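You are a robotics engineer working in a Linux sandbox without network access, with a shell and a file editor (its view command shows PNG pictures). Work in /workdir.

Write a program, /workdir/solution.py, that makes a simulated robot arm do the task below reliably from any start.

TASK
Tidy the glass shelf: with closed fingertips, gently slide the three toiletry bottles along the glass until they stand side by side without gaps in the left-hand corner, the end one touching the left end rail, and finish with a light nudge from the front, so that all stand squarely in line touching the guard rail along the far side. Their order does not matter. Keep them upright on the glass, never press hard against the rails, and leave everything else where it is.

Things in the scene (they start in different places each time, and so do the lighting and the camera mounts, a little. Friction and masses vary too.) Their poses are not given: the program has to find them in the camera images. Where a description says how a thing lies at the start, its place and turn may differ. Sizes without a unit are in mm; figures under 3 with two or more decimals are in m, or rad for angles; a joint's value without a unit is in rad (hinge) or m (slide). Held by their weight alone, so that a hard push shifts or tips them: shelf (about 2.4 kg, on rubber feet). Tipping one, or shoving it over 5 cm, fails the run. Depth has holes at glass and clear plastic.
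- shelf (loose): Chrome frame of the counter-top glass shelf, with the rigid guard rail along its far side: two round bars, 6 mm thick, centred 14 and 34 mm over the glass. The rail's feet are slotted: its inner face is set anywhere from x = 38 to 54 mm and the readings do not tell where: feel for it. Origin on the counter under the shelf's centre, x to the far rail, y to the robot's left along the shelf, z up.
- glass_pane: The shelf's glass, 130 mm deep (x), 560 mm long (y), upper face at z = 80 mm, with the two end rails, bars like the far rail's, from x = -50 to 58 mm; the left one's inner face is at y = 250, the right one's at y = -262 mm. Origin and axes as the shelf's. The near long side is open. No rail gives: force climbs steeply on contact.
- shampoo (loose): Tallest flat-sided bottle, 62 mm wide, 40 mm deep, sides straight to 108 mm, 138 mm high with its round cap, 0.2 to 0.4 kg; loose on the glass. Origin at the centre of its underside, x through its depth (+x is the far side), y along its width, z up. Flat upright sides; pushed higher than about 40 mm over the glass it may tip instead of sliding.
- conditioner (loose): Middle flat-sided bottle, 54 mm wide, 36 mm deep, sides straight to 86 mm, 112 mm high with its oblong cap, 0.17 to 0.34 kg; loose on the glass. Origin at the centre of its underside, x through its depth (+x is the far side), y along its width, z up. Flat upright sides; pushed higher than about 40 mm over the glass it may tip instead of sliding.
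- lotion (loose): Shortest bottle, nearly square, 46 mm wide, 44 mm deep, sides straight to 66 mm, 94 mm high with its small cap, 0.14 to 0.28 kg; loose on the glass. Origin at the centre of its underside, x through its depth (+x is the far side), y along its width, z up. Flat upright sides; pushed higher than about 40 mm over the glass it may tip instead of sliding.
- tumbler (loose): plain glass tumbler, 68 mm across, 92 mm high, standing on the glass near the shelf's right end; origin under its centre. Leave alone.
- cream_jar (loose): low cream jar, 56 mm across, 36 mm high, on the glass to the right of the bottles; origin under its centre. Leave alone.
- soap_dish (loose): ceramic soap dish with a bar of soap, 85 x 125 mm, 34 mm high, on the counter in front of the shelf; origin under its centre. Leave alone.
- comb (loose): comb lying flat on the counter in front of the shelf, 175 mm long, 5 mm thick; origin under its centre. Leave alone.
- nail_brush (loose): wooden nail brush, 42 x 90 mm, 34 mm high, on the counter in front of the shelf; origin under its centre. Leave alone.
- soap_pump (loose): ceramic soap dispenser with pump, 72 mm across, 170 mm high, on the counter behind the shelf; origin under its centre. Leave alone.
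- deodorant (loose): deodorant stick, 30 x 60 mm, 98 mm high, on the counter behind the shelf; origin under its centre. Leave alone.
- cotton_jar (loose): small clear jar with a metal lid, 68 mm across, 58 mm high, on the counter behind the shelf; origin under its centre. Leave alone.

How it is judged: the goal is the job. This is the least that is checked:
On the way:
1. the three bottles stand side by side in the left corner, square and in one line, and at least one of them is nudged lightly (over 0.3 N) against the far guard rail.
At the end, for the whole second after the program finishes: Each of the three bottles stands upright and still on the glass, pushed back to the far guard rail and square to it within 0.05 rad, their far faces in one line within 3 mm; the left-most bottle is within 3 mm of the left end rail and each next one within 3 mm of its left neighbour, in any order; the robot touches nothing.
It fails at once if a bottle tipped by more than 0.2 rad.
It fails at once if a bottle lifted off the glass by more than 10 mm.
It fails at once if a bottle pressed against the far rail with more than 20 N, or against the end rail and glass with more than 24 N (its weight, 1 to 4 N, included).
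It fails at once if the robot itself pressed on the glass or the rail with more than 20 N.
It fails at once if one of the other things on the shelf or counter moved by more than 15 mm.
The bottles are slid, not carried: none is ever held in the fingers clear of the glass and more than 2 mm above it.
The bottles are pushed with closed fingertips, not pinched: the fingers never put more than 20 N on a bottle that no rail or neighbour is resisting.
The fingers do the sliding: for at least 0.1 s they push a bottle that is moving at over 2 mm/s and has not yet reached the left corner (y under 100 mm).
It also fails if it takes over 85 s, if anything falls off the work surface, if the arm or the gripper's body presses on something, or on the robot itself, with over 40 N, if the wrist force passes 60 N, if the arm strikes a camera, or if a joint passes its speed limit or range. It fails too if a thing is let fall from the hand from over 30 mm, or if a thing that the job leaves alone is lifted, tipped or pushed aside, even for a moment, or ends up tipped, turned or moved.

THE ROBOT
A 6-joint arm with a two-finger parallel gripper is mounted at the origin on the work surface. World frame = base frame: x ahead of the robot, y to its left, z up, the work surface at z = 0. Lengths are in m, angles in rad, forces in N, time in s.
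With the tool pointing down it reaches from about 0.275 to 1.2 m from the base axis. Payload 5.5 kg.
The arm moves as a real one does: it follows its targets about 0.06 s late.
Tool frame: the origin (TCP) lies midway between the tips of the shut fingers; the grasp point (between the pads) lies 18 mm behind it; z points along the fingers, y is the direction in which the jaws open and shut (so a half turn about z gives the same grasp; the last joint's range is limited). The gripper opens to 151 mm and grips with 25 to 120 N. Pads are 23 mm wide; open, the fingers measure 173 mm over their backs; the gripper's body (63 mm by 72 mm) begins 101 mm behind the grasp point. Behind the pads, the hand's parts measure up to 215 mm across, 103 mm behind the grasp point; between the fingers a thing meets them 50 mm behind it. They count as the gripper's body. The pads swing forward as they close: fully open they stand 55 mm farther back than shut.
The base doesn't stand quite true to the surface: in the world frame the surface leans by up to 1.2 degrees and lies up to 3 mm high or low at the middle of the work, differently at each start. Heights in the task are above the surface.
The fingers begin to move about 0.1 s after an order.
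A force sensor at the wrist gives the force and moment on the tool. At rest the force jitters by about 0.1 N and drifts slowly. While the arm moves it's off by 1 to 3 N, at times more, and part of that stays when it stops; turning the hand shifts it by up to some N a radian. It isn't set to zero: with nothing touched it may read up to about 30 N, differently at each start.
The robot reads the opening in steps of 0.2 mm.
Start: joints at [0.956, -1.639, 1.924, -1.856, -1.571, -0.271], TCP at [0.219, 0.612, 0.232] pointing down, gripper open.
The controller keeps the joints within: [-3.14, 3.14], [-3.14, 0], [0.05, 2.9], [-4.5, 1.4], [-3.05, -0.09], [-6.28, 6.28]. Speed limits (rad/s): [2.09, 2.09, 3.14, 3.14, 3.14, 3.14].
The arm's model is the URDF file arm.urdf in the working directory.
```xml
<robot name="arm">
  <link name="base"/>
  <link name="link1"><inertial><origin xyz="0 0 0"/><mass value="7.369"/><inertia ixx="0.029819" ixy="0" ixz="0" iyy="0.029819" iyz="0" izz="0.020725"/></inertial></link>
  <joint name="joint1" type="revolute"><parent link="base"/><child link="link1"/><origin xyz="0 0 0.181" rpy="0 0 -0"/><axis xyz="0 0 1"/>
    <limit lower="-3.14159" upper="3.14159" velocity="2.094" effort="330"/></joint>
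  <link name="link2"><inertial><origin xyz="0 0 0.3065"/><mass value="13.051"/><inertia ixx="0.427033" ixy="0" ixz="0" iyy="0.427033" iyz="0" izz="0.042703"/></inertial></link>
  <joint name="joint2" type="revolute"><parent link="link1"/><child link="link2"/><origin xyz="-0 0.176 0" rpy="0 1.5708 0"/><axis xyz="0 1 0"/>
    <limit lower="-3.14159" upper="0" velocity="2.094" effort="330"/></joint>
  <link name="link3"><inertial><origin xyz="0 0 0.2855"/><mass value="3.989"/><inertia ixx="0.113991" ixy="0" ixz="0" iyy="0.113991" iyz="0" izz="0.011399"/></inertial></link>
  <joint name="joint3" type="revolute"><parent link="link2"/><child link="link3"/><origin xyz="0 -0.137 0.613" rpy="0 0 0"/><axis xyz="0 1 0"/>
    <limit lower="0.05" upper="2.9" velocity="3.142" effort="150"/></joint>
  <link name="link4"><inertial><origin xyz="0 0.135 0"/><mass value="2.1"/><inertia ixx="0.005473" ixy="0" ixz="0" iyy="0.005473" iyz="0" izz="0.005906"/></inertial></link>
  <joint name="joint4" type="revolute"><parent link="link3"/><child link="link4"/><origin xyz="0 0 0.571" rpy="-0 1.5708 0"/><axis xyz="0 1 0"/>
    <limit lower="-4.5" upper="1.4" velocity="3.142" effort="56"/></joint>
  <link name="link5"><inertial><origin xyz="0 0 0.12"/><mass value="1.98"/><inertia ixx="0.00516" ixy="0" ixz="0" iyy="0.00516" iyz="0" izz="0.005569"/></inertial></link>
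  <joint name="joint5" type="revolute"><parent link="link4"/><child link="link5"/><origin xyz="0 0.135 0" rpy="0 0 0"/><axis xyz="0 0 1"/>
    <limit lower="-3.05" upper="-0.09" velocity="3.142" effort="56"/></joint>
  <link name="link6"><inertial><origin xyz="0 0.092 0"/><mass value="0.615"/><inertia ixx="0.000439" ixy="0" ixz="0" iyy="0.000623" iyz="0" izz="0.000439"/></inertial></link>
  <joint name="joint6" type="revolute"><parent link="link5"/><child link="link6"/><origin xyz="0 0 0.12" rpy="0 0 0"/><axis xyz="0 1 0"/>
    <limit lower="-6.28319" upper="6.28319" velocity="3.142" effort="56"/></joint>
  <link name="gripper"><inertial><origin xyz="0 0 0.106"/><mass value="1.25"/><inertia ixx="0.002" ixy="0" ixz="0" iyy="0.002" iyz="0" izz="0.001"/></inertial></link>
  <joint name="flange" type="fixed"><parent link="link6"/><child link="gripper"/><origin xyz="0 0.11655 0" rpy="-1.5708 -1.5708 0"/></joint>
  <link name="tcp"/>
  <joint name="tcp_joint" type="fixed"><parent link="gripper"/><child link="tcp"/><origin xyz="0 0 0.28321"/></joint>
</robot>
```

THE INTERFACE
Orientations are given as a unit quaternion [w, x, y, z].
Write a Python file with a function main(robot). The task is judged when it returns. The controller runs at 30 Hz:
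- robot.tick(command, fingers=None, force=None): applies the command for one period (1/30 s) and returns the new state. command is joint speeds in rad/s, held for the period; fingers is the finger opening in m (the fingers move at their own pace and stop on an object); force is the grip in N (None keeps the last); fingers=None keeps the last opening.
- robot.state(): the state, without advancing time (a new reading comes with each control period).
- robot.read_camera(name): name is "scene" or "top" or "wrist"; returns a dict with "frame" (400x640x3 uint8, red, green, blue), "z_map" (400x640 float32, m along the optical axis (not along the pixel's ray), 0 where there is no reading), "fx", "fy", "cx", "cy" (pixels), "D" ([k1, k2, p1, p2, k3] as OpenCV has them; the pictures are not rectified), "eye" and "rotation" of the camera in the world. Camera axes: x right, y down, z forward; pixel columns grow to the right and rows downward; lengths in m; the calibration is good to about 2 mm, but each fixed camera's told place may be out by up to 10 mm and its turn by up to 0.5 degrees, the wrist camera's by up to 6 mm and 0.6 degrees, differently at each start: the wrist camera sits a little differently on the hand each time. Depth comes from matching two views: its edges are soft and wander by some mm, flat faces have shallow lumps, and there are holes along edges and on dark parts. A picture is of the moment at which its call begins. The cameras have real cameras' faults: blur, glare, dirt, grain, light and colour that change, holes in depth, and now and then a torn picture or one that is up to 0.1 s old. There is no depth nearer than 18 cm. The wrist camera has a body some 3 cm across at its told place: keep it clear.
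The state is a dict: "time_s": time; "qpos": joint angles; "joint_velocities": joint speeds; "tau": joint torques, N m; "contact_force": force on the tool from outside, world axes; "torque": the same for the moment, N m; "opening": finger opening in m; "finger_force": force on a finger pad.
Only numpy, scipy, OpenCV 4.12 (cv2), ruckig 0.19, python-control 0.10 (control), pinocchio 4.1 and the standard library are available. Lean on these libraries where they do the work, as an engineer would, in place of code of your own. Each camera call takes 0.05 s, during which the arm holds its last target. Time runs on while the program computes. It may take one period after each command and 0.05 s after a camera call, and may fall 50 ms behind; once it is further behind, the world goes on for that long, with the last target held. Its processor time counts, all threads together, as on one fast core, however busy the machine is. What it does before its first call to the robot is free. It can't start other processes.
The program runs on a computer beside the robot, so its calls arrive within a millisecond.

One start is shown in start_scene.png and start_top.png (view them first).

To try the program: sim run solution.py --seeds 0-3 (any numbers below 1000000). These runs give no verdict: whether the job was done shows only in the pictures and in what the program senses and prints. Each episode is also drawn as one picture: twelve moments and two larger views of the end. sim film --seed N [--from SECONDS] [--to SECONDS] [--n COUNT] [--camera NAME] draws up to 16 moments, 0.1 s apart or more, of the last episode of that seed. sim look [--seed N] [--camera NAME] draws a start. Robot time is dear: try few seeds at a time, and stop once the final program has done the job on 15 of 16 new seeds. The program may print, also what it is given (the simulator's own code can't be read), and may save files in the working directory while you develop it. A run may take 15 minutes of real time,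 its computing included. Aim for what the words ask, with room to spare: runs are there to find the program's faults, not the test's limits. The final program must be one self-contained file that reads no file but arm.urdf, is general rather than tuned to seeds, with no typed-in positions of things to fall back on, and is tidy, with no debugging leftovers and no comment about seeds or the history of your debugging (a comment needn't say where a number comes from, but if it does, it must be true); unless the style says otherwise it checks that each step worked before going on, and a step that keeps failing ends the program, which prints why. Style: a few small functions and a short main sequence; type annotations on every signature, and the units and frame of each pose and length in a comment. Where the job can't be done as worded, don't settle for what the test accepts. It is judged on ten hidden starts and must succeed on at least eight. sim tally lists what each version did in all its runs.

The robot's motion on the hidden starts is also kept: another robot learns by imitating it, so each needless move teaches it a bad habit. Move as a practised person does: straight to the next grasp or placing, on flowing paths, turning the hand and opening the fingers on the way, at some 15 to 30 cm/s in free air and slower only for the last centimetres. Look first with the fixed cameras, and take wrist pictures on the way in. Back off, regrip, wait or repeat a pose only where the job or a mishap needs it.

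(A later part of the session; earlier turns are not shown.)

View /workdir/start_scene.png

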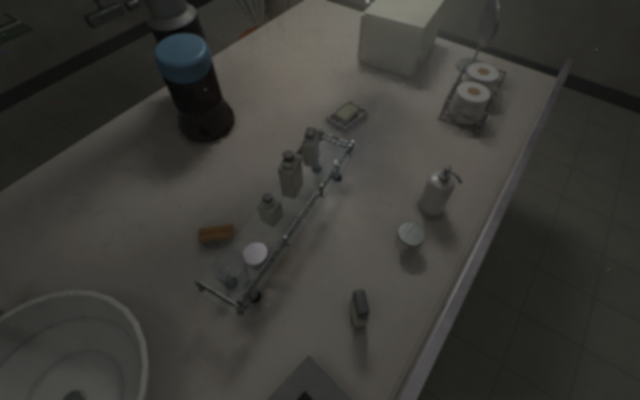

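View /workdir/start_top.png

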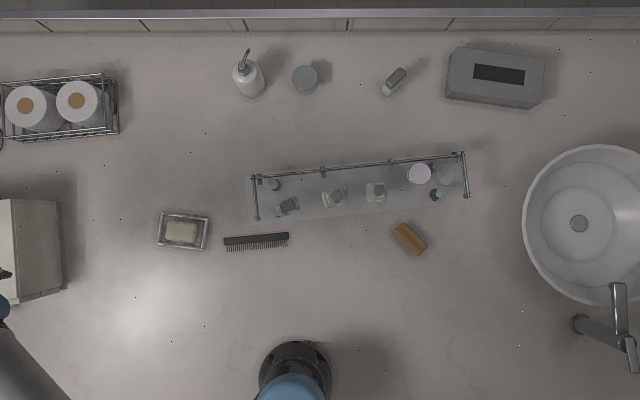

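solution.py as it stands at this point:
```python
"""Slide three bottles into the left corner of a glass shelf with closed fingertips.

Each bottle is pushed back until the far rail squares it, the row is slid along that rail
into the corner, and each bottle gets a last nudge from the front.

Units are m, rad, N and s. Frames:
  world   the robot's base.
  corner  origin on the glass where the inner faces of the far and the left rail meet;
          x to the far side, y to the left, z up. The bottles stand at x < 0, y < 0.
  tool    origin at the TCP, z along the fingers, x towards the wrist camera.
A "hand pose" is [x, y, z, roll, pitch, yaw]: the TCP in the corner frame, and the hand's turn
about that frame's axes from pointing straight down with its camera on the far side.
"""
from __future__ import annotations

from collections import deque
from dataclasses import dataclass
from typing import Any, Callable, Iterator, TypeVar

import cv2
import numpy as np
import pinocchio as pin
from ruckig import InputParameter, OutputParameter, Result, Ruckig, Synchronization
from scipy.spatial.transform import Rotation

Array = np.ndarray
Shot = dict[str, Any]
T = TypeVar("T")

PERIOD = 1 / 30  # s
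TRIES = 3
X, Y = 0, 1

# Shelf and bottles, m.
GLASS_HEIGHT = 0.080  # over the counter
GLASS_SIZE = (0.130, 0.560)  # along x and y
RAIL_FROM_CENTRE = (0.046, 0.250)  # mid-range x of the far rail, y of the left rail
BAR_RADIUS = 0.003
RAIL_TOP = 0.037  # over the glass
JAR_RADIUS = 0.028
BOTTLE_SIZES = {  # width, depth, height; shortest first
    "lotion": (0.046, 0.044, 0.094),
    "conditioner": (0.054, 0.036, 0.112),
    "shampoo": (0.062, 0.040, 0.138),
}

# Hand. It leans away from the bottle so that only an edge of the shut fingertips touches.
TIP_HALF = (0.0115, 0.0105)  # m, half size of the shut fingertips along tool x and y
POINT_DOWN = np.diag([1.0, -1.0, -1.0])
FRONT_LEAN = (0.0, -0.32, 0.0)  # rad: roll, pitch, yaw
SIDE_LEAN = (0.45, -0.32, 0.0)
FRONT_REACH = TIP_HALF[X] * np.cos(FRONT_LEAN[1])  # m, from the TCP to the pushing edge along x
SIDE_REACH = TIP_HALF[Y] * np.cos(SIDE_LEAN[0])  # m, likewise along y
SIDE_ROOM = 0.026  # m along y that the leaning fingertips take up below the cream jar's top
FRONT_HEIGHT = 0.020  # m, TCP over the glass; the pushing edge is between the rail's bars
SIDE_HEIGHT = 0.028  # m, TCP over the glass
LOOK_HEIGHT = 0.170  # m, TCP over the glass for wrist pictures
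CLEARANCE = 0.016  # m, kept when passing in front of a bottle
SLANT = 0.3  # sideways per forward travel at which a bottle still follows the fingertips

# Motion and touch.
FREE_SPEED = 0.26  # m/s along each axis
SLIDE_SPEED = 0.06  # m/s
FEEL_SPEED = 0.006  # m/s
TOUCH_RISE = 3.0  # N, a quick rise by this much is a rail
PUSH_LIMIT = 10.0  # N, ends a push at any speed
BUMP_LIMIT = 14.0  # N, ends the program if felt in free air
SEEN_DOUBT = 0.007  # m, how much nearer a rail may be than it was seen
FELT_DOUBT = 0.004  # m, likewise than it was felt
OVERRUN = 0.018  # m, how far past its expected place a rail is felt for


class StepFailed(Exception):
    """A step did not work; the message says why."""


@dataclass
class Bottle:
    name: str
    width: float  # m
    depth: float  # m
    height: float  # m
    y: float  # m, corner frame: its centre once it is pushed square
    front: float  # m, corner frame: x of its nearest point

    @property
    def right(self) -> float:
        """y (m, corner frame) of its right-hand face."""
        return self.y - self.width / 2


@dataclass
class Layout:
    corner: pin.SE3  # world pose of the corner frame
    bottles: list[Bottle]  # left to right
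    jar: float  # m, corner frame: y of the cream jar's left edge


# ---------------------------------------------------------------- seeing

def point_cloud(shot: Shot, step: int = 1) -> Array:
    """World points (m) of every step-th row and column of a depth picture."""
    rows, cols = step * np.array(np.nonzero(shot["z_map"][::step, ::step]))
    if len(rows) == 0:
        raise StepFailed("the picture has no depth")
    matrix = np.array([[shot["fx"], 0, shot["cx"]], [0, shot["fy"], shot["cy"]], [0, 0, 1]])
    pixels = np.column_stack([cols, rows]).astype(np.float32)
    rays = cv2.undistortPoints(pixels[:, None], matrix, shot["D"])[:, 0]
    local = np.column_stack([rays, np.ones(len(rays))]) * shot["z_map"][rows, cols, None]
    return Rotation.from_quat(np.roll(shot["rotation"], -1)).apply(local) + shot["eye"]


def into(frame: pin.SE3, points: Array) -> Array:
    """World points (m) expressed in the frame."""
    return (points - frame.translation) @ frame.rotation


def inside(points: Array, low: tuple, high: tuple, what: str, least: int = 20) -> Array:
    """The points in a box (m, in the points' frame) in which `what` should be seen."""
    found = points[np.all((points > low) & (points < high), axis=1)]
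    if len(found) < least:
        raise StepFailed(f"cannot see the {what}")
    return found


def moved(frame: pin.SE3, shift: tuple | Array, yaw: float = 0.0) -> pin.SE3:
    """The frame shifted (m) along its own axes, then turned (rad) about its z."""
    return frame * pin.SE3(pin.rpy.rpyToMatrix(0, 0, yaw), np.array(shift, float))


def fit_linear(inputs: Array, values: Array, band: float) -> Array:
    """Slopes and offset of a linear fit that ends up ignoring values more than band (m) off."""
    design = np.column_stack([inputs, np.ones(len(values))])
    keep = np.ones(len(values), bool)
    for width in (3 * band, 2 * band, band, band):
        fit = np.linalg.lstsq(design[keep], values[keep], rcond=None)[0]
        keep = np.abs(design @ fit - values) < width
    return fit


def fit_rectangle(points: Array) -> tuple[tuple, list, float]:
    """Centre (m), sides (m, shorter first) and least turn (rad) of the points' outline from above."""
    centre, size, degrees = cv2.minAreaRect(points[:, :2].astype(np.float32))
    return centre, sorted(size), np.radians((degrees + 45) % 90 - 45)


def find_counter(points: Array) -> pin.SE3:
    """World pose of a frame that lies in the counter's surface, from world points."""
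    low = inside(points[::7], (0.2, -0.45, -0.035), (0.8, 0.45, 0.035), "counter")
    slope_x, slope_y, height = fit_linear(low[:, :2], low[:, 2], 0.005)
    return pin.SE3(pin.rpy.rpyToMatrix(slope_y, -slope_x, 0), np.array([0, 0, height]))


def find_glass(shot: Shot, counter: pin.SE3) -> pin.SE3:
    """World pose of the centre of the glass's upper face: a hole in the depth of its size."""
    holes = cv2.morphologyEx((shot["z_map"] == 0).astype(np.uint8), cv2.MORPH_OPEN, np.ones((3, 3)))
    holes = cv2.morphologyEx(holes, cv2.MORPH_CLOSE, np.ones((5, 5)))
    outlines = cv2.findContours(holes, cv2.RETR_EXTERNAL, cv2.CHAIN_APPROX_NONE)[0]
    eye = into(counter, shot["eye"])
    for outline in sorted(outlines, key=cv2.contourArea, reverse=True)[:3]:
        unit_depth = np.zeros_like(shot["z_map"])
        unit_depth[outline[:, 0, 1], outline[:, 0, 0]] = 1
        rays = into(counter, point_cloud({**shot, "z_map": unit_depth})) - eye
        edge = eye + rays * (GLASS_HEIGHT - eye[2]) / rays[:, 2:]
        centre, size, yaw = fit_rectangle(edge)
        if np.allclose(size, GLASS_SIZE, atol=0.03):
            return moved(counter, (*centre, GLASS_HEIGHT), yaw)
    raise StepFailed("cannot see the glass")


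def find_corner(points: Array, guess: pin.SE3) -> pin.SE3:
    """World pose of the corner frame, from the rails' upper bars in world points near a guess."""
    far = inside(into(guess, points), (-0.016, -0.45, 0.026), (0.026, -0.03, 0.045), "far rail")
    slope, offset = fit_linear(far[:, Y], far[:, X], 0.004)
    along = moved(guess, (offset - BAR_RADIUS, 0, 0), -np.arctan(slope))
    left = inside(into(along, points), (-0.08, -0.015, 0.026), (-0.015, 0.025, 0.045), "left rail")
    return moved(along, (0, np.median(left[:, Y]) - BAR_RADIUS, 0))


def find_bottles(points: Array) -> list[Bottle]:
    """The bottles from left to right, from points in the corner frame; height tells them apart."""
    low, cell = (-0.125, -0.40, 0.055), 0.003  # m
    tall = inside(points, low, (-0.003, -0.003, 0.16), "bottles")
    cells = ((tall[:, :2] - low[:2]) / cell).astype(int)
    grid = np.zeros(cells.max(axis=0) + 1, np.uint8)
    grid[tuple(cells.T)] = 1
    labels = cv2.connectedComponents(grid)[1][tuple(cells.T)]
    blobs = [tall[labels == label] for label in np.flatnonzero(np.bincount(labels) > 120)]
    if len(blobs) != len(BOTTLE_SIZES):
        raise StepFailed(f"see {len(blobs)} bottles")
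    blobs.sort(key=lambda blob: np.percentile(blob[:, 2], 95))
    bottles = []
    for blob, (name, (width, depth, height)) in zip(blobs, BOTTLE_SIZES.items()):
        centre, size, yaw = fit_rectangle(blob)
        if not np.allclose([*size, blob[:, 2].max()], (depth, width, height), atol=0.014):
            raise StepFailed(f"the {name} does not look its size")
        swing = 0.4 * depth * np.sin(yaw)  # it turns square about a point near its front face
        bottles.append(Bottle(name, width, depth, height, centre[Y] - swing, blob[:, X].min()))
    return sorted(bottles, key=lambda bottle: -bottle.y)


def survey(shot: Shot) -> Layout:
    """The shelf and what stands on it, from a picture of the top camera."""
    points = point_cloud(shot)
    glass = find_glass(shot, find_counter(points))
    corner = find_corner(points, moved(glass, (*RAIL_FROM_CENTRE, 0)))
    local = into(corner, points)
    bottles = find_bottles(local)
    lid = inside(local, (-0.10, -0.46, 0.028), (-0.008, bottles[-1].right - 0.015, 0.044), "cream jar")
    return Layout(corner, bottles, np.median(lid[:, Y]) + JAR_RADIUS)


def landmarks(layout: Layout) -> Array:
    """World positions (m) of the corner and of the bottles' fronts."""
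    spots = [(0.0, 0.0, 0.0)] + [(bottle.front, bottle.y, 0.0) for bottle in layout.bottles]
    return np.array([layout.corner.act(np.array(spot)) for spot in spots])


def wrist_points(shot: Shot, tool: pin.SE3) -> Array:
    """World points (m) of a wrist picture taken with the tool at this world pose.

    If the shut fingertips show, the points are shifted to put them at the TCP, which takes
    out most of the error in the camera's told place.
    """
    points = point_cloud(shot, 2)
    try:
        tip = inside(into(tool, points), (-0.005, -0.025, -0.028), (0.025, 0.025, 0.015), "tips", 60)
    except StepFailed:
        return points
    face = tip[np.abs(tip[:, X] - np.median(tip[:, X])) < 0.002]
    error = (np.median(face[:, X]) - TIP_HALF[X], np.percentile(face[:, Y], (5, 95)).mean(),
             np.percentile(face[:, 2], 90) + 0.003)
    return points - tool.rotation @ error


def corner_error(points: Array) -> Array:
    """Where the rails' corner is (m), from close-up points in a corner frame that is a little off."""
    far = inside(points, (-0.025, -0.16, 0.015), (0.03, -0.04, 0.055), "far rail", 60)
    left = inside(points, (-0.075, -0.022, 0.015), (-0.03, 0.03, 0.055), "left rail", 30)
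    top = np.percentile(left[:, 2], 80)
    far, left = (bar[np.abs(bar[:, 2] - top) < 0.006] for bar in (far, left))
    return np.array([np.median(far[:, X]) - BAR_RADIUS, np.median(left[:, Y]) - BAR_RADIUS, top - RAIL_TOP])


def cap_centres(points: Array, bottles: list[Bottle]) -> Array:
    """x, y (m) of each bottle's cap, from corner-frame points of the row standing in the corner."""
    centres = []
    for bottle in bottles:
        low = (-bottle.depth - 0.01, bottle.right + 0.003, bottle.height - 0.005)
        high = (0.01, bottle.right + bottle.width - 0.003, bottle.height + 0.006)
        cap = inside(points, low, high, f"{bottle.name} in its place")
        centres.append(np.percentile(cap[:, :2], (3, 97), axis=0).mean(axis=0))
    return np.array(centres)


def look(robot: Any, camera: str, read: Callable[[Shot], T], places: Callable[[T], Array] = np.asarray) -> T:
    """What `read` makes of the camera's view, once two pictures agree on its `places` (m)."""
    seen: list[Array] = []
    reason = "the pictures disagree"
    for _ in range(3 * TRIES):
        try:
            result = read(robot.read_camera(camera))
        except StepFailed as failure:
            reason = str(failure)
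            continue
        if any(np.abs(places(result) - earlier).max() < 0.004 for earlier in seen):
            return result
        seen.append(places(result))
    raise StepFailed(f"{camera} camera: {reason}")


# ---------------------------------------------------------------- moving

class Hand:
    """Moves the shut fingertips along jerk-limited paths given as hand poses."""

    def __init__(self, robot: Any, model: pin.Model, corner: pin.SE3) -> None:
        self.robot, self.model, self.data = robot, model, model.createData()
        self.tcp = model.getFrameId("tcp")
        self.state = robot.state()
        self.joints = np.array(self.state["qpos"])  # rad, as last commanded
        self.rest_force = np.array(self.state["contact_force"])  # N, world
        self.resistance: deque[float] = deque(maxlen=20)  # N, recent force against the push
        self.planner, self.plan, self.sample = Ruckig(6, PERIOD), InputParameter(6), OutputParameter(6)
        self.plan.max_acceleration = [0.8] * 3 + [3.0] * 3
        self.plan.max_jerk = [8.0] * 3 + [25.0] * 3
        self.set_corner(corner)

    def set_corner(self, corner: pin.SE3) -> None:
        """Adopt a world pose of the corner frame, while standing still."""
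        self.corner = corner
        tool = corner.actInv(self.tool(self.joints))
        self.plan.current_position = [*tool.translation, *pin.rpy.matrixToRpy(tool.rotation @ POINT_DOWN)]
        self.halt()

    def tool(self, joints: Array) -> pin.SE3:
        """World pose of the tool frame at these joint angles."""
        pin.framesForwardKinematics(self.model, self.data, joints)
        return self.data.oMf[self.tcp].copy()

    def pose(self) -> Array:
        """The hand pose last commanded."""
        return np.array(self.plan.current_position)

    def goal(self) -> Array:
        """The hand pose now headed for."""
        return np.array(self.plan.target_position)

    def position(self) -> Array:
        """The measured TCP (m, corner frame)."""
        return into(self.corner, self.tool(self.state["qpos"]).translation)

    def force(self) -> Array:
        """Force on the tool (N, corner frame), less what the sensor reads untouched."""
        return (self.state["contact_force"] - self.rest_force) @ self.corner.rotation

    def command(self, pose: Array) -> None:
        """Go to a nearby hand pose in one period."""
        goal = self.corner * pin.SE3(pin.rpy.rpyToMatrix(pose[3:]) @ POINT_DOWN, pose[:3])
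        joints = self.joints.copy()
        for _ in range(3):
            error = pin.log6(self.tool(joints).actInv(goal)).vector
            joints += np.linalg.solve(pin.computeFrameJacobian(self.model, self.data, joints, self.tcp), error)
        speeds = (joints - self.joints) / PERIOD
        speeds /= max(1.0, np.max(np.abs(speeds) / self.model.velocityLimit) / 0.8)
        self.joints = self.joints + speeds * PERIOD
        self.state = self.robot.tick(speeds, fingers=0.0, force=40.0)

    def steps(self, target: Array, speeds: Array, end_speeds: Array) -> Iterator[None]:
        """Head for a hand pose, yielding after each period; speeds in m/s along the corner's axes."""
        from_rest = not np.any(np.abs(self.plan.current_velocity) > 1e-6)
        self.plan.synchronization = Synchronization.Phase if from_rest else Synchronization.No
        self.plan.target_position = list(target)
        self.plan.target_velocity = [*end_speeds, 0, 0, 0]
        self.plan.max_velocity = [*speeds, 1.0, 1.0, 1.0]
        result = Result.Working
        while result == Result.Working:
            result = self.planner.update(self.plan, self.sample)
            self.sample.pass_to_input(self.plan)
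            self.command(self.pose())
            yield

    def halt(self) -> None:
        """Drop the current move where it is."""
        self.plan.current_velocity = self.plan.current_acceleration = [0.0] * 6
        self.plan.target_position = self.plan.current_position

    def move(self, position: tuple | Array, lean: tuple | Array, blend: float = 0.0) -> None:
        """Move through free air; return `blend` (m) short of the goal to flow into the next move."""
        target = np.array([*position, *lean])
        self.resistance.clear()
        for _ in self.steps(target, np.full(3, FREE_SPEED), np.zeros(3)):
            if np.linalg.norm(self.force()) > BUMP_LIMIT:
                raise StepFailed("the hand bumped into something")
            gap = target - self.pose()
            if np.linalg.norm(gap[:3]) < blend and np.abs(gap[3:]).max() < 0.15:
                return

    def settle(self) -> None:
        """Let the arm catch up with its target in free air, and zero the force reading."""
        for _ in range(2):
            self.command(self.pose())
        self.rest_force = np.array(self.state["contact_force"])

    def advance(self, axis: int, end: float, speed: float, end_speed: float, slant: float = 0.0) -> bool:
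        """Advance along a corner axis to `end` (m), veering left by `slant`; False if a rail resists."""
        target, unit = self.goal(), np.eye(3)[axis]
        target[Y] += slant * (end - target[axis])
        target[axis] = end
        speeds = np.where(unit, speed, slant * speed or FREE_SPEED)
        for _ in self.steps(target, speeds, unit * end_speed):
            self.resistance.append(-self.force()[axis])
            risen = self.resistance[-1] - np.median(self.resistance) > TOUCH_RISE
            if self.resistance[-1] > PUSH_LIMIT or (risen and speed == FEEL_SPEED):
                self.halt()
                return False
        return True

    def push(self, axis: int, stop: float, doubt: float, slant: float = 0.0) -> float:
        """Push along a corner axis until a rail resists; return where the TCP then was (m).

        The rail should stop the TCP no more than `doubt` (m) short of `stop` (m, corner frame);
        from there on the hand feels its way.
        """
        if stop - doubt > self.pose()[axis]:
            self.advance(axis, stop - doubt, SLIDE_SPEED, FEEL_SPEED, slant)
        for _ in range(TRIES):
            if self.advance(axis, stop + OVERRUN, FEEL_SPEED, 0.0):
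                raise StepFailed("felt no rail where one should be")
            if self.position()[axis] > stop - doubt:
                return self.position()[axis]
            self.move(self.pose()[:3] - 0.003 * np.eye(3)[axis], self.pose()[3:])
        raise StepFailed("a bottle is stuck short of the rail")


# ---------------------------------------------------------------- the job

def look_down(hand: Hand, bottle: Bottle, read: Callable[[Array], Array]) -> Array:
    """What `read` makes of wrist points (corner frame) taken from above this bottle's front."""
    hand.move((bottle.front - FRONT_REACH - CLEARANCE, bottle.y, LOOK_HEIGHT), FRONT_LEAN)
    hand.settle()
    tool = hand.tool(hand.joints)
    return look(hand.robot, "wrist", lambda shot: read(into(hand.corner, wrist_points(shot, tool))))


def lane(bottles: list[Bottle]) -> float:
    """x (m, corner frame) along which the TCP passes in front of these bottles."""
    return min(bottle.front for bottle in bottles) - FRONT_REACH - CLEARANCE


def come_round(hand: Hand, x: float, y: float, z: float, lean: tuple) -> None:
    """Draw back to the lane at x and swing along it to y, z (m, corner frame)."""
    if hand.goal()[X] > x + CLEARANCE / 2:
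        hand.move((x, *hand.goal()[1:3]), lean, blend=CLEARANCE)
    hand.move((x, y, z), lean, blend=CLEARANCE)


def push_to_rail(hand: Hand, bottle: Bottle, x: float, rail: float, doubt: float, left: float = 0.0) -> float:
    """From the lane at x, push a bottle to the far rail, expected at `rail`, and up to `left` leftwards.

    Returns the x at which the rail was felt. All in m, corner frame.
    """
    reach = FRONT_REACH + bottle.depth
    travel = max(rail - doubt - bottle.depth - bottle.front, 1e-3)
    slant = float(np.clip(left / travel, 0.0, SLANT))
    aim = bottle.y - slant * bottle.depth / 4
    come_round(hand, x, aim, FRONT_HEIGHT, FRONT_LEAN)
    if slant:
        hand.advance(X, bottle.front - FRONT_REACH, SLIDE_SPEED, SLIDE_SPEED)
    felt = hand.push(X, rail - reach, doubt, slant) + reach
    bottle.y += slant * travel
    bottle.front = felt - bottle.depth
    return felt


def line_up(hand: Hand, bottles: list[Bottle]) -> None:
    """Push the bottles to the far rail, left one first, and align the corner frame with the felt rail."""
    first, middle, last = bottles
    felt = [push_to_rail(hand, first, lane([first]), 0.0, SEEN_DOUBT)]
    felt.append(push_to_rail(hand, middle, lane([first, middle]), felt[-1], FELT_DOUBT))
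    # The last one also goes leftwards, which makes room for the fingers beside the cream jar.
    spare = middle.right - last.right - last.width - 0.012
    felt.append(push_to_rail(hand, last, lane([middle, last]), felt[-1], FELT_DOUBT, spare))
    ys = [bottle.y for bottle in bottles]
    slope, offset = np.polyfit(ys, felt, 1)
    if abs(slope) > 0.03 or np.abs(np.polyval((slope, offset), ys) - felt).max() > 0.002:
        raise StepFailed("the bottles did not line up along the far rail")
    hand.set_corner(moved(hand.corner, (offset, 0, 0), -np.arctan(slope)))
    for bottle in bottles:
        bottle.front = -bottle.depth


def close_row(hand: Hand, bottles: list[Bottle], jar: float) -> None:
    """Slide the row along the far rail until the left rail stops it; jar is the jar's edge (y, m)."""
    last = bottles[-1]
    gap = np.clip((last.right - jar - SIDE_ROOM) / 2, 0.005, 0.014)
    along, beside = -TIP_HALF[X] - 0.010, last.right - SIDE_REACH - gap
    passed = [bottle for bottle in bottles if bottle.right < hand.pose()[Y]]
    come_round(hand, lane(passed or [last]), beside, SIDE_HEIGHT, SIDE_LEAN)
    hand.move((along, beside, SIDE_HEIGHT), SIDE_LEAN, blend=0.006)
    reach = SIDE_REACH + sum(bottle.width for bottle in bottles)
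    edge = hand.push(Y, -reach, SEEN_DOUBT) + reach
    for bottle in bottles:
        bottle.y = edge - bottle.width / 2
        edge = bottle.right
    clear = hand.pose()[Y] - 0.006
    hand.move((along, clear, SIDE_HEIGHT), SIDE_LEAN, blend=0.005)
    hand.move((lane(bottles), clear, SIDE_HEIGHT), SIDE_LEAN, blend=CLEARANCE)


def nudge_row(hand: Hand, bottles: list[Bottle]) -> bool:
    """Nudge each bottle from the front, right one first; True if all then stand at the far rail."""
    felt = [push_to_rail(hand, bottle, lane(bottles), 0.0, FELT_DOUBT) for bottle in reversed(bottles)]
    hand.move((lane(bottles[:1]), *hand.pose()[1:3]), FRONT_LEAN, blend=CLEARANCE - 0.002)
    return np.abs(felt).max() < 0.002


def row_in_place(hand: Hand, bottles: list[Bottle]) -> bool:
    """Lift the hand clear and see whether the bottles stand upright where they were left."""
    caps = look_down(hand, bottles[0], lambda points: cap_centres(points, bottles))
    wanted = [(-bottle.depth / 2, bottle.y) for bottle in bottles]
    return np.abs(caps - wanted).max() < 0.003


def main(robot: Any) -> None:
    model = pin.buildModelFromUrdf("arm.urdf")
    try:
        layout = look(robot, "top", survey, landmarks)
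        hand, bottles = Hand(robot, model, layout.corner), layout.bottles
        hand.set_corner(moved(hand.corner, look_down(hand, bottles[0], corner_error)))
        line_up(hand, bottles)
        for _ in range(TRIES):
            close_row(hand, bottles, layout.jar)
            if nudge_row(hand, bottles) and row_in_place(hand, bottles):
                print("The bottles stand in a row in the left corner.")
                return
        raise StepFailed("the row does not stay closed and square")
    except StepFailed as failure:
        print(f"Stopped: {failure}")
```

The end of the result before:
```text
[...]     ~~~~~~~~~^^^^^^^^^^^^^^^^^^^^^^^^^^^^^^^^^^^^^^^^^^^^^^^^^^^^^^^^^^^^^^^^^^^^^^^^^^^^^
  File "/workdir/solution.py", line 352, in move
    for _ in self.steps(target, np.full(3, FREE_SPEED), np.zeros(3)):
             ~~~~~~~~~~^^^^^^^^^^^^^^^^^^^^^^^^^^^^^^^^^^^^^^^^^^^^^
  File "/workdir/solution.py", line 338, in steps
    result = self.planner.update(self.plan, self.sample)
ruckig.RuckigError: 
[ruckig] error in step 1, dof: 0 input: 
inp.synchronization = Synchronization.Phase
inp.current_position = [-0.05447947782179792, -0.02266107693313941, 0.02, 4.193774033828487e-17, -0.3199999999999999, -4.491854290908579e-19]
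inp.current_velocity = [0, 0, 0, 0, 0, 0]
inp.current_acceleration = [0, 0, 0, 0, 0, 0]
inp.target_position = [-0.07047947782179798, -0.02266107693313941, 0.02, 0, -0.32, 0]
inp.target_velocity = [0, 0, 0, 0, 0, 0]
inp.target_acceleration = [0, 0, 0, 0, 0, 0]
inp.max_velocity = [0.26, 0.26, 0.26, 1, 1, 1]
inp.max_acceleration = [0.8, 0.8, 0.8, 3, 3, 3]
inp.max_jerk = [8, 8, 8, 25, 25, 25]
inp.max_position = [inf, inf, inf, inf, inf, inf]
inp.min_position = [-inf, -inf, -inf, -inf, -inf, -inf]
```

```bash
cd /workdir; python3 - <<'E'
s=open('solution.py').read()
def rep(a,b):
    global s
    assert s.count(a)==1,a
    s=s.replace(a,b)
rep("Result, Ruckig, Sync","Result, Ruckig, RuckigError, Sync")
rep("[*speeds, 1.0, 1.0, 1.0]","[*speeds, *[TURN_SPEED] * 3]")
rep("SLIDE_SPEED = 0.06","TURN_SPEED = 0.7  # rad/s about each axis\nSLIDE_SPEED = 0.06")
rep("""        result = Result.Working
        while result == Result.Working:
            result = self.planner.update(self.plan, self.sample)
            self.sample.pass_to_input(self.plan)
            self.command(self.pose())
""","""        result = Result.Working
        while result == Result.Working:
            result = self.next_sample()
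            self.command(self.pose())
""")
rep("""    def steps(self""",'''    def next_sample(self) -> Result:
        """Advance the plan by a period. Ruckig can fail right between two of its profile shapes."""
        for _ in range(TRIES):
            try:
                result = self.planner.update(self.plan, self.sample)
            except RuckigError:
                self.plan.max_jerk = [1.01 * jerk for jerk in self.plan.max_jerk]
                continue
            self.sample.pass_to_input(self.plan)
            return result
        raise StepFailed("cannot plan the move")

    def steps(self''')
open('solution.py','w').write(s)
E
python3 mock.py | tail -24; cat solution.py
```

```text
0.43 -0.2 -0.18 v 0.49 j1 t6.7 rad 0.256 [-1.38 -2.5   1.92 -2.35 -1.57 -1.36] [ 0.96 -1.64  2.67 -1.74 -1.06 -0.16] 23
0.43 -0.2 0.18 v 0.74 j1 t2.2 rad 0.202 [-1.36 -2.78  1.92 -2.14 -1.57 -1.57] [ 0.96 -1.58  2.66 -1.29 -1.16 -0.25] 24
0.43 -0.1 -0.18 v 0.61 j1 t6.5 rad 0.238 [-1.34 -2.59  1.92 -2.41 -1.6  -1.31] [ 0.96 -1.64  2.68 -1.71 -1.04  0.09] 23
0.43 -0.1 0.18 v 0.71 j1 t2.1 rad 0.203 [-1.27 -2.81  1.92 -2.13 -1.57 -1.5 ] [ 0.96 -1.64  2.68 -1.43 -1.11 -0.21] 23
0.43 0 -0.18 v 0.73 j1 t18.4 rad 0.223 [-1.26 -2.68  1.92 -2.45 -1.69 -1.22] [ 0.96 -1.64  2.69 -1.64 -1.03  0.37] 23
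0.43 0 0.18 v 0.68 j1 t6.3 rad 0.220 [-1.09 -2.7   1.92 -2.32 -1.57 -1.4 ] [ 0.96 -1.64  2.69 -1.65 -1.07 -0.08] 23
0.43 0.1 -0.18 v 0.78 j1 t18.4 rad 0.239 [-1.12 -2.57  1.92 -2.46 -1.75 -1.07] [ 0.96 -1.64  2.69 -1.59 -1.03  0.59] 23
0.43 0.1 0.18 v 0.61 j1 t17.9 rad 0.238 [-0.93 -2.59  1.92 -2.44 -1.64 -1.25] [ 0.96 -1.64  2.68 -1.7  -1.03  0.21] 23
0.45 -0.2 -0.18 v 0.46 j1 t6.8 rad 0.276 [-1.34 -2.44  1.92 -2.39 -1.57 -1.32] [ 0.96 -1.64  2.66 -1.78 -1.05 -0.17] 23
0.45 -0.2 0.18 v 0.64 j1 t2.1 rad 0.221 [-1.3  -2.67  1.92 -2.18 -1.57 -1.54] [ 0.96 -1.56  2.66 -1.41 -1.14 -0.25] 24
0.45 -0.1 -0.18 v 0.54 j1 t6.5 rad 0.258 [-1.29 -2.49  1.92 -2.44 -1.6  -1.25] [ 0.96 -1.64  2.67 -1.76 -1.03  0.1 ] 23
0.45 -0.1 0.18 v 0.60 j1 t2.1 rad 0.222 [-1.19 -2.68  1.92 -2.2  -1.57 -1.47] [ 0.96 -1.64  2.68 -1.55 -1.1  -0.22] 23
0.45 0 -0.18 v 0.68 j1 t18.4 rad 0.243 [-1.2  -2.57  1.92 -2.47 -1.69 -1.16] [ 0.96 -1.64  2.68 -1.71 -1.03  0.36] 23
0.45 0 0.18 v 0.59 j1 t6.3 rad 0.240 [-1.03 -2.58  1.92 -2.36 -1.57 -1.36] [ 0.96 -1.64  2.68 -1.71 -1.06 -0.09] 23
0.45 0.1 -0.18 v 0.72 j1 t18.4 rad 0.258 [-1.04 -2.48  1.92 -2.47 -1.75 -0.99] [ 0.96 -1.64  2.68 -1.69 -1.03  0.57] 23
0.45 0.1 0.18 v 0.57 j1 t17.9 rad 0.258 [-0.88 -2.49  1.92 -2.46 -1.63 -1.21] [ 0.96 -1.64  2.67 -1.76 -1.03  0.19] 23
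0.7 -0.2 -0.18 v 0.36 j1 t1.0 rad 0.462 [-0.94 -1.98  1.92 -2.56 -1.57 -0.87] [ 0.96 -1.39  2.35 -1.86 -1.03 -0.03] 23
0.7 -0.2 0.18 v 0.32 j1 t1.5 rad 0.418 [-0.88 -2.08  1.79 -2.5  -1.57 -1.2 ] [ 0.96 -1.26  2.42 -1.83 -1.05 -0.27] 24
0.7 -0.1 -0.18 v 0.34 j1 t18.5 rad 0.492 [-0.84 -1.92  1.92 -2.56 -1.61 -0.76] [ 0.96 -1.47  2.38 -1.86 -1.03  0.13] 23
0.7 -0.1 0.18 v 0.30 j1 t1.3 rad 0.443 [-0.79 -2.02  1.9  -2.53 -1.57 -1.1 ] [ 0.96 -1.34  2.42 -1.86 -1.04 -0.27] 23
0.7 0 -0.18 v 0.36 j1 t18.5 rad 0.493 [-0.72 -1.85  1.92 -2.57 -1.66 -0.61] [ 0.96 -1.46  2.39 -1.86 -1.03  0.28] 23
0.7 0 0.18 v 0.29 j1 t18.5 rad 0.475 [-0.68 -1.95  1.92 -2.55 -1.57 -0.98] [ 0.96 -1.4   2.4  -1.86 -1.03 -0.13] 23
0.7 0.1 -0.18 v 0.37 j1 t18.4 rad 0.501 [-0.57 -1.78  1.92 -2.62 -1.71 -0.44] [ 0.96 -1.39  2.38 -1.86 -1.03  0.43] 23
0.7 0.1 0.18 v 0.32 j1 t18.1 rad 0.504 [-0.55 -1.87  1.92 -2.56 -1.58 -0.84] [ 0.96 -1.44  2.38 -1.86 -1.03  0.04] 23
"""Slide three bottles into the left corner of a glass shelf with closed fingertips.

Each bottle is pushed back until the far rail squares it, the row is slid along that rail
into the corner, and each bottle gets a last nudge from the front.

Units are m, rad, N and s. Frames:
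  world   the robot's base.
  corner  origin on the glass where the inner faces of the far and the left rail meet;
          x to the far side, y to the left, z up. The bottles stand at x < 0, y < 0.
  tool    origin at the TCP, z along the fingers, x towards the wrist camera.
A "hand pose" is [x, y, z, roll, pitch, yaw]: the TCP in the corner frame, and the hand's turn
about that frame's axes from pointing straight down with its camera on the far side.
"""
from __future__ import annotations

from collections import deque
from dataclasses import dataclass
from typing import Any, Callable, Iterator, TypeVar

import cv2
import numpy as np
import pinocchio as pin
from ruckig import InputParameter, OutputParameter, Result, Ruckig, RuckigError, Synchronization
from scipy.spatial.transform import Rotation

Array = np.ndarray
Shot = dict[str, Any]
T = TypeVar("T")

PERIOD = 1 / 30  # s
TRIES = 3
X, Y = 0, 1

# Shelf and bottles, m.
GLASS_HEIGHT = 0.080  # over the counter
GLASS_SIZE = (0.130, 0.560)  # along x and y
RAIL_FROM_CENTRE = (0.046, 0.250)  # mid-range x of the far rail, y of the left rail
BAR_RADIUS = 0.003
RAIL_TOP = 0.037  # over the glass
JAR_RADIUS = 0.028
BOTTLE_SIZES = {  # width, depth, height; shortest first
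    "lotion": (0.046, 0.044, 0.094),
    "conditioner": (0.054, 0.036, 0.112),
    "shampoo": (0.062, 0.040, 0.138),
}

# Hand. It leans away from the bottle so that only an edge of the shut fingertips touches.
TIP_HALF = (0.0115, 0.0105)  # m, half size of the shut fingertips along tool x and y
POINT_DOWN = np.diag([1.0, -1.0, -1.0])
FRONT_LEAN = (0.0, -0.32, 0.0)  # rad: roll, pitch, yaw
SIDE_LEAN = (0.45, -0.32, 0.0)
FRONT_REACH = TIP_HALF[X] * np.cos(FRONT_LEAN[1])  # m, from the TCP to the pushing edge along x
SIDE_REACH = TIP_HALF[Y] * np.cos(SIDE_LEAN[0])  # m, likewise along y
SIDE_ROOM = 0.026  # m along y that the leaning fingertips take up below the cream jar's top
FRONT_HEIGHT = 0.020  # m, TCP over the glass; the pushing edge is between the rail's bars
SIDE_HEIGHT = 0.028  # m, TCP over the glass
LOOK_HEIGHT = 0.170  # m, TCP over the glass for wrist pictures
CLEARANCE = 0.016  # m, kept when passing in front of a bottle
SLANT = 0.3  # sideways per forward travel at which a bottle still follows the fingertips

# Motion and touch.
FREE_SPEED = 0.26  # m/s along each axis
TURN_SPEED = 0.7  # rad/s about each axis
SLIDE_SPEED = 0.06  # m/s
FEEL_SPEED = 0.006  # m/s
TOUCH_RISE = 3.0  # N, a quick rise by this much is a rail
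PUSH_LIMIT = 10.0  # N, ends a push at any speed
BUMP_LIMIT = 14.0  # N, ends the program if felt in free air
SEEN_DOUBT = 0.007  # m, how much nearer a rail may be than it was seen
FELT_DOUBT = 0.004  # m, likewise than it was felt
OVERRUN = 0.018  # m, how far past its expected place a rail is felt for


class StepFailed(Exception):
    """A step did not work; the message says why."""


@dataclass
class Bottle:
    name: str
    width: float  # m
    depth: float  # m
    height: float  # m
    y: float  # m, corner frame: its centre once it is pushed square
    front: float  # m, corner frame: x of its nearest point

    @property
    def right(self) -> float:
        """y (m, corner frame) of its right-hand face."""
        return self.y - self.width / 2


@dataclass
class Layout:
    corner: pin.SE3  # world pose of the corner frame
    bottles: list[Bottle]  # left to right
    jar: float  # m, corner frame: y of the cream jar's left edge


# ---------------------------------------------------------------- seeing

def point_cloud(shot: Shot, step: int = 1) -> Array:
    """World points (m) of every step-th row and column of a depth picture."""
    rows, cols = step * np.array(np.nonzero(shot["z_map"][::step, ::step]))
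    if len(rows) == 0:
        raise StepFailed("the picture has no depth")
    matrix = np.array([[shot["fx"], 0, shot["cx"]], [0, shot["fy"], shot["cy"]], [0, 0, 1]])
    pixels = np.column_stack([cols, rows]).astype(np.float32)
    rays = cv2.undistortPoints(pixels[:, None], matrix, shot["D"])[:, 0]
    local = np.column_stack([rays, np.ones(len(rays))]) * shot["z_map"][rows, cols, None]
    return Rotation.from_quat(np.roll(shot["rotation"], -1)).apply(local) + shot["eye"]


def into(frame: pin.SE3, points: Array) -> Array:
    """World points (m) expressed in the frame."""
    return (points - frame.translation) @ frame.rotation


def inside(points: Array, low: tuple, high: tuple, what: str, least: int = 20) -> Array:
    """The points in a box (m, in the points' frame) in which `what` should be seen."""
    found = points[np.all((points > low) & (points < high), axis=1)]
    if len(found) < least:
        raise StepFailed(f"cannot see the {what}")
    return found


def moved(frame: pin.SE3, shift: tuple | Array, yaw: float = 0.0) -> pin.SE3:
    """The frame shifted (m) along its own axes, then turned (rad) about its z."""
    return frame * pin.SE3(pin.rpy.rpyToMatrix(0, 0, yaw), np.array(shift, float))


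def fit_linear(inputs: Array, values: Array, band: float) -> Array:
    """Slopes and offset of a linear fit that ends up ignoring values more than band (m) off."""
    design = np.column_stack([inputs, np.ones(len(values))])
    keep = np.ones(len(values), bool)
    for width in (3 * band, 2 * band, band, band):
        fit = np.linalg.lstsq(design[keep], values[keep], rcond=None)[0]
        keep = np.abs(design @ fit - values) < width
    return fit


def fit_rectangle(points: Array) -> tuple[tuple, list, float]:
    """Centre (m), sides (m, shorter first) and least turn (rad) of the points' outline from above."""
    centre, size, degrees = cv2.minAreaRect(points[:, :2].astype(np.float32))
    return centre, sorted(size), np.radians((degrees + 45) % 90 - 45)


def find_counter(points: Array) -> pin.SE3:
    """World pose of a frame that lies in the counter's surface, from world points."""
    low = inside(points[::7], (0.2, -0.45, -0.035), (0.8, 0.45, 0.035), "counter")
    slope_x, slope_y, height = fit_linear(low[:, :2], low[:, 2], 0.005)
    return pin.SE3(pin.rpy.rpyToMatrix(slope_y, -slope_x, 0), np.array([0, 0, height]))


def find_glass(shot: Shot, counter: pin.SE3) -> pin.SE3:
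    """World pose of the centre of the glass's upper face: a hole in the depth of its size."""
    holes = cv2.morphologyEx((shot["z_map"] == 0).astype(np.uint8), cv2.MORPH_OPEN, np.ones((3, 3)))
    holes = cv2.morphologyEx(holes, cv2.MORPH_CLOSE, np.ones((5, 5)))
    outlines = cv2.findContours(holes, cv2.RETR_EXTERNAL, cv2.CHAIN_APPROX_NONE)[0]
    eye = into(counter, shot["eye"])
    for outline in sorted(outlines, key=cv2.contourArea, reverse=True)[:3]:
        unit_depth = np.zeros_like(shot["z_map"])
        unit_depth[outline[:, 0, 1], outline[:, 0, 0]] = 1
        rays = into(counter, point_cloud({**shot, "z_map": unit_depth})) - eye
        edge = eye + rays * (GLASS_HEIGHT - eye[2]) / rays[:, 2:]
        centre, size, yaw = fit_rectangle(edge)
        if np.allclose(size, GLASS_SIZE, atol=0.03):
            return moved(counter, (*centre, GLASS_HEIGHT), yaw)
    raise StepFailed("cannot see the glass")


def find_corner(points: Array, guess: pin.SE3) -> pin.SE3:
    """World pose of the corner frame, from the rails' upper bars in world points near a guess."""
    far = inside(into(guess, points), (-0.016, -0.45, 0.026), (0.026, -0.03, 0.045), "far rail")
    slope, offset = fit_linear(far[:, Y], far[:, X], 0.004)
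    along = moved(guess, (offset - BAR_RADIUS, 0, 0), -np.arctan(slope))
    left = inside(into(along, points), (-0.08, -0.015, 0.026), (-0.015, 0.025, 0.045), "left rail")
    return moved(along, (0, np.median(left[:, Y]) - BAR_RADIUS, 0))


def find_bottles(points: Array) -> list[Bottle]:
    """The bottles from left to right, from points in the corner frame; height tells them apart."""
    low, cell = (-0.125, -0.40, 0.055), 0.003  # m
    tall = inside(points, low, (-0.003, -0.003, 0.16), "bottles")
    cells = ((tall[:, :2] - low[:2]) / cell).astype(int)
    grid = np.zeros(cells.max(axis=0) + 1, np.uint8)
    grid[tuple(cells.T)] = 1
    labels = cv2.connectedComponents(grid)[1][tuple(cells.T)]
    blobs = [tall[labels == label] for label in np.flatnonzero(np.bincount(labels) > 120)]
    if len(blobs) != len(BOTTLE_SIZES):
        raise StepFailed(f"see {len(blobs)} bottles")
    blobs.sort(key=lambda blob: np.percentile(blob[:, 2], 95))
    bottles = []
    for blob, (name, (width, depth, height)) in zip(blobs, BOTTLE_SIZES.items()):
        centre, size, yaw = fit_rectangle(blob)
        if not np.allclose([*size, blob[:, 2].max()], (depth, width, height), atol=0.014):
            raise StepFailed(f"the {name} does not look its size")
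        swing = 0.4 * depth * np.sin(yaw)  # it turns square about a point near its front face
        bottles.append(Bottle(name, width, depth, height, centre[Y] - swing, blob[:, X].min()))
    return sorted(bottles, key=lambda bottle: -bottle.y)


def survey(shot: Shot) -> Layout:
    """The shelf and what stands on it, from a picture of the top camera."""
    points = point_cloud(shot)
    glass = find_glass(shot, find_counter(points))
    corner = find_corner(points, moved(glass, (*RAIL_FROM_CENTRE, 0)))
    local = into(corner, points)
    bottles = find_bottles(local)
    lid = inside(local, (-0.10, -0.46, 0.028), (-0.008, bottles[-1].right - 0.015, 0.044), "cream jar")
    return Layout(corner, bottles, np.median(lid[:, Y]) + JAR_RADIUS)


def landmarks(layout: Layout) -> Array:
    """World positions (m) of the corner and of the bottles' fronts."""
    spots = [(0.0, 0.0, 0.0)] + [(bottle.front, bottle.y, 0.0) for bottle in layout.bottles]
    return np.array([layout.corner.act(np.array(spot)) for spot in spots])


def wrist_points(shot: Shot, tool: pin.SE3) -> Array:
    """World points (m) of a wrist picture taken with the tool at this world pose.

    If the shut fingertips show, the points are shifted to put them at the TCP, which takes
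    out most of the error in the camera's told place.
    """
    points = point_cloud(shot, 2)
    try:
        tip = inside(into(tool, points), (-0.005, -0.025, -0.028), (0.025, 0.025, 0.015), "tips", 60)
    except StepFailed:
        return points
    face = tip[np.abs(tip[:, X] - np.median(tip[:, X])) < 0.002]
    error = (np.median(face[:, X]) - TIP_HALF[X], np.percentile(face[:, Y], (5, 95)).mean(),
             np.percentile(face[:, 2], 90) + 0.003)
    return points - tool.rotation @ error


def corner_error(points: Array) -> Array:
    """Where the rails' corner is (m), from close-up points in a corner frame that is a little off."""
    far = inside(points, (-0.025, -0.16, 0.015), (0.03, -0.04, 0.055), "far rail", 60)
    left = inside(points, (-0.075, -0.022, 0.015), (-0.03, 0.03, 0.055), "left rail", 30)
    top = np.percentile(left[:, 2], 80)
    far, left = (bar[np.abs(bar[:, 2] - top) < 0.006] for bar in (far, left))
    return np.array([np.median(far[:, X]) - BAR_RADIUS, np.median(left[:, Y]) - BAR_RADIUS, top - RAIL_TOP])


def cap_centres(points: Array, bottles: list[Bottle]) -> Array:
    """x, y (m) of each bottle's cap, from corner-frame points of the row standing in the corner."""
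    centres = []
    for bottle in bottles:
        low = (-bottle.depth - 0.01, bottle.right + 0.003, bottle.height - 0.005)
        high = (0.01, bottle.right + bottle.width - 0.003, bottle.height + 0.006)
        cap = inside(points, low, high, f"{bottle.name} in its place")
        centres.append(np.percentile(cap[:, :2], (3, 97), axis=0).mean(axis=0))
    return np.array(centres)


def look(robot: Any, camera: str, read: Callable[[Shot], T], places: Callable[[T], Array] = np.asarray) -> T:
    """What `read` makes of the camera's view, once two pictures agree on its `places` (m)."""
    seen: list[Array] = []
    reason = "the pictures disagree"
    for _ in range(3 * TRIES):
        try:
            result = read(robot.read_camera(camera))
        except StepFailed as failure:
            reason = str(failure)
            continue
        if any(np.abs(places(result) - earlier).max() < 0.004 for earlier in seen):
            return result
        seen.append(places(result))
    raise StepFailed(f"{camera} camera: {reason}")


# ---------------------------------------------------------------- moving

class Hand:
    """Moves the shut fingertips along jerk-limited paths given as hand poses."""

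    def __init__(self, robot: Any, model: pin.Model, corner: pin.SE3) -> None:
        self.robot, self.model, self.data = robot, model, model.createData()
        self.tcp = model.getFrameId("tcp")
        self.state = robot.state()
        self.joints = np.array(self.state["qpos"])  # rad, as last commanded
        self.rest_force = np.array(self.state["contact_force"])  # N, world
        self.resistance: deque[float] = deque(maxlen=20)  # N, recent force against the push
        self.planner, self.plan, self.sample = Ruckig(6, PERIOD), InputParameter(6), OutputParameter(6)
        self.plan.max_acceleration = [0.8] * 3 + [3.0] * 3
        self.plan.max_jerk = [8.0] * 3 + [25.0] * 3
        self.set_corner(corner)

    def set_corner(self, corner: pin.SE3) -> None:
        """Adopt a world pose of the corner frame, while standing still."""
        self.corner = corner
        tool = corner.actInv(self.tool(self.joints))
        self.plan.current_position = [*tool.translation, *pin.rpy.matrixToRpy(tool.rotation @ POINT_DOWN)]
        self.halt()

    def tool(self, joints: Array) -> pin.SE3:
        """World pose of the tool frame at these joint angles."""
        pin.framesForwardKinematics(self.model, self.data, joints)
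        return self.data.oMf[self.tcp].copy()

    def pose(self) -> Array:
        """The hand pose last commanded."""
        return np.array(self.plan.current_position)

    def goal(self) -> Array:
        """The hand pose now headed for."""
        return np.array(self.plan.target_position)

    def position(self) -> Array:
        """The measured TCP (m, corner frame)."""
        return into(self.corner, self.tool(self.state["qpos"]).translation)

    def force(self) -> Array:
        """Force on the tool (N, corner frame), less what the sensor reads untouched."""
        return (self.state["contact_force"] - self.rest_force) @ self.corner.rotation

    def command(self, pose: Array) -> None:
        """Go to a nearby hand pose in one period."""
        goal = self.corner * pin.SE3(pin.rpy.rpyToMatrix(pose[3:]) @ POINT_DOWN, pose[:3])
        joints = self.joints.copy()
        for _ in range(3):
            error = pin.log6(self.tool(joints).actInv(goal)).vector
            joints += np.linalg.solve(pin.computeFrameJacobian(self.model, self.data, joints, self.tcp), error)
        speeds = (joints - self.joints) / PERIOD
        speeds /= max(1.0, np.max(np.abs(speeds) / self.model.velocityLimit) / 0.8)
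        self.joints = self.joints + speeds * PERIOD
        self.state = self.robot.tick(speeds, fingers=0.0, force=40.0)

    def next_sample(self) -> Result:
        """Advance the plan by a period. Ruckig can fail right between two of its profile shapes."""
        for _ in range(TRIES):
            try:
                result = self.planner.update(self.plan, self.sample)
            except RuckigError:
                self.plan.max_jerk = [1.01 * jerk for jerk in self.plan.max_jerk]
                continue
            self.sample.pass_to_input(self.plan)
            return result
        raise StepFailed("cannot plan the move")

    def steps(self, target: Array, speeds: Array, end_speeds: Array) -> Iterator[None]:
        """Head for a hand pose, yielding after each period; speeds in m/s along the corner's axes."""
        from_rest = not np.any(np.abs(self.plan.current_velocity) > 1e-6)
        self.plan.synchronization = Synchronization.Phase if from_rest else Synchronization.No
        self.plan.target_position = list(target)
        self.plan.target_velocity = [*end_speeds, 0, 0, 0]
        self.plan.max_velocity = [*speeds, *[TURN_SPEED] * 3]
        result = Result.Working
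        while result == Result.Working:
            result = self.next_sample()
            self.command(self.pose())
            yield

    def halt(self) -> None:
        """Drop the current move where it is."""
        self.plan.current_velocity = self.plan.current_acceleration = [0.0] * 6
        self.plan.target_position = self.plan.current_position

    def move(self, position: tuple | Array, lean: tuple | Array, blend: float = 0.0) -> None:
        """Move through free air; return `blend` (m) short of the goal to flow into the next move."""
        target = np.array([*position, *lean])
        self.resistance.clear()
        for _ in self.steps(target, np.full(3, FREE_SPEED), np.zeros(3)):
            if np.linalg.norm(self.force()) > BUMP_LIMIT:
                raise StepFailed("the hand bumped into something")
            gap = target - self.pose()
            if np.linalg.norm(gap[:3]) < blend and np.abs(gap[3:]).max() < 0.15:
                return

    def settle(self) -> None:
        """Let the arm catch up with its target in free air, and zero the force reading."""
        for _ in range(2):
            self.command(self.pose())
        self.rest_force = np.array(self.state["contact_force"])

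    def advance(self, axis: int, end: float, speed: float, end_speed: float, slant: float = 0.0) -> bool:
        """Advance along a corner axis to `end` (m), veering left by `slant`; False if a rail resists."""
        target, unit = self.goal(), np.eye(3)[axis]
        target[Y] += slant * (end - target[axis])
        target[axis] = end
        speeds = np.where(unit, speed, slant * speed or FREE_SPEED)
        for _ in self.steps(target, speeds, unit * end_speed):
            self.resistance.append(-self.force()[axis])
            risen = self.resistance[-1] - np.median(self.resistance) > TOUCH_RISE
            if self.resistance[-1] > PUSH_LIMIT or (risen and speed == FEEL_SPEED):
                self.halt()
                return False
        return True

    def push(self, axis: int, stop: float, doubt: float, slant: float = 0.0) -> float:
        """Push along a corner axis until a rail resists; return where the TCP then was (m).

        The rail should stop the TCP no more than `doubt` (m) short of `stop` (m, corner frame);
        from there on the hand feels its way.
        """
        if stop - doubt > self.pose()[axis]:
            self.advance(axis, stop - doubt, SLIDE_SPEED, FEEL_SPEED, slant)
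        for _ in range(TRIES):
            if self.advance(axis, stop + OVERRUN, FEEL_SPEED, 0.0):
                raise StepFailed("felt no rail where one should be")
            if self.position()[axis] > stop - doubt:
                return self.position()[axis]
            self.move(self.pose()[:3] - 0.003 * np.eye(3)[axis], self.pose()[3:])
        raise StepFailed("a bottle is stuck short of the rail")


# ---------------------------------------------------------------- the job

def look_down(hand: Hand, bottle: Bottle, read: Callable[[Array], Array]) -> Array:
    """What `read` makes of wrist points (corner frame) taken from above this bottle's front."""
    hand.move((bottle.front - FRONT_REACH - CLEARANCE, bottle.y, LOOK_HEIGHT), FRONT_LEAN)
    hand.settle()
    tool = hand.tool(hand.joints)
    return look(hand.robot, "wrist", lambda shot: read(into(hand.corner, wrist_points(shot, tool))))


def lane(bottles: list[Bottle]) -> float:
    """x (m, corner frame) along which the TCP passes in front of these bottles."""
    return min(bottle.front for bottle in bottles) - FRONT_REACH - CLEARANCE


def come_round(hand: Hand, x: float, y: float, z: float, lean: tuple) -> None:
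    """Draw back to the lane at x and swing along it to y, z (m, corner frame)."""
    if hand.goal()[X] > x + CLEARANCE / 2:
        hand.move((x, *hand.goal()[1:3]), lean, blend=CLEARANCE)
    hand.move((x, y, z), lean, blend=CLEARANCE)


def push_to_rail(hand: Hand, bottle: Bottle, x: float, rail: float, doubt: float, left: float = 0.0) -> float:
    """From the lane at x, push a bottle to the far rail, expected at `rail`, and up to `left` leftwards.

    Returns the x at which the rail was felt. All in m, corner frame.
    """
    reach = FRONT_REACH + bottle.depth
    travel = max(rail - doubt - bottle.depth - bottle.front, 1e-3)
    slant = float(np.clip(left / travel, 0.0, SLANT))
    aim = bottle.y - slant * bottle.depth / 4
    come_round(hand, x, aim, FRONT_HEIGHT, FRONT_LEAN)
    if slant:
        hand.advance(X, bottle.front - FRONT_REACH, SLIDE_SPEED, SLIDE_SPEED)
    felt = hand.push(X, rail - reach, doubt, slant) + reach
    bottle.y += slant * travel
    bottle.front = felt - bottle.depth
    return felt


def line_up(hand: Hand, bottles: list[Bottle]) -> None:
    """Push the bottles to the far rail, left one first, and align the corner frame with the felt rail."""
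    first, middle, last = bottles
    felt = [push_to_rail(hand, first, lane([first]), 0.0, SEEN_DOUBT)]
    felt.append(push_to_rail(hand, middle, lane([first, middle]), felt[-1], FELT_DOUBT))
    # The last one also goes leftwards, which makes room for the fingers beside the cream jar.
    spare = middle.right - last.right - last.width - 0.012
    felt.append(push_to_rail(hand, last, lane([middle, last]), felt[-1], FELT_DOUBT, spare))
    ys = [bottle.y for bottle in bottles]
    slope, offset = np.polyfit(ys, felt, 1)
    if abs(slope) > 0.03 or np.abs(np.polyval((slope, offset), ys) - felt).max() > 0.002:
        raise StepFailed("the bottles did not line up along the far rail")
    hand.set_corner(moved(hand.corner, (offset, 0, 0), -np.arctan(slope)))
    for bottle in bottles:
        bottle.front = -bottle.depth


def close_row(hand: Hand, bottles: list[Bottle], jar: float) -> None:
    """Slide the row along the far rail until the left rail stops it; jar is the jar's edge (y, m)."""
    last = bottles[-1]
    gap = np.clip((last.right - jar - SIDE_ROOM) / 2, 0.005, 0.014)
    along, beside = -TIP_HALF[X] - 0.010, last.right - SIDE_REACH - gap
    passed = [bottle for bottle in bottles if bottle.right < hand.pose()[Y]]
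    come_round(hand, lane(passed or [last]), beside, SIDE_HEIGHT, SIDE_LEAN)
    hand.move((along, beside, SIDE_HEIGHT), SIDE_LEAN, blend=0.006)
    reach = SIDE_REACH + sum(bottle.width for bottle in bottles)
    edge = hand.push(Y, -reach, SEEN_DOUBT) + reach
    for bottle in bottles:
        bottle.y = edge - bottle.width / 2
        edge = bottle.right
    clear = hand.pose()[Y] - 0.006
    hand.move((along, clear, SIDE_HEIGHT), SIDE_LEAN, blend=0.005)
    hand.move((lane(bottles), clear, SIDE_HEIGHT), SIDE_LEAN, blend=CLEARANCE)


def nudge_row(hand: Hand, bottles: list[Bottle]) -> bool:
    """Nudge each bottle from the front, right one first; True if all then stand at the far rail."""
    felt = [push_to_rail(hand, bottle, lane(bottles), 0.0, FELT_DOUBT) for bottle in reversed(bottles)]
    hand.move((lane(bottles[:1]), *hand.pose()[1:3]), FRONT_LEAN, blend=CLEARANCE - 0.002)
    return np.abs(felt).max() < 0.002


def row_in_place(hand: Hand, bottles: list[Bottle]) -> bool:
    """Lift the hand clear and see whether the bottles stand upright where they were left."""
    caps = look_down(hand, bottles[0], lambda points: cap_centres(points, bottles))
    wanted = [(-bottle.depth / 2, bottle.y) for bottle in bottles]
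    return np.abs(caps - wanted).max() < 0.003


def main(robot: Any) -> None:
    model = pin.buildModelFromUrdf("arm.urdf")
    try:
        layout = look(robot, "top", survey, landmarks)
        hand, bottles = Hand(robot, model, layout.corner), layout.bottles
        hand.set_corner(moved(hand.corner, look_down(hand, bottles[0], corner_error)))
        line_up(hand, bottles)
        for _ in range(TRIES):
            close_row(hand, bottles, layout.jar)
            if nudge_row(hand, bottles) and row_in_place(hand, bottles):
                print("The bottles stand in a row in the left corner.")
                return
        raise StepFailed("the row does not stay closed and square")
    except StepFailed as failure:
        print(f"Stopped: {failure}")
```

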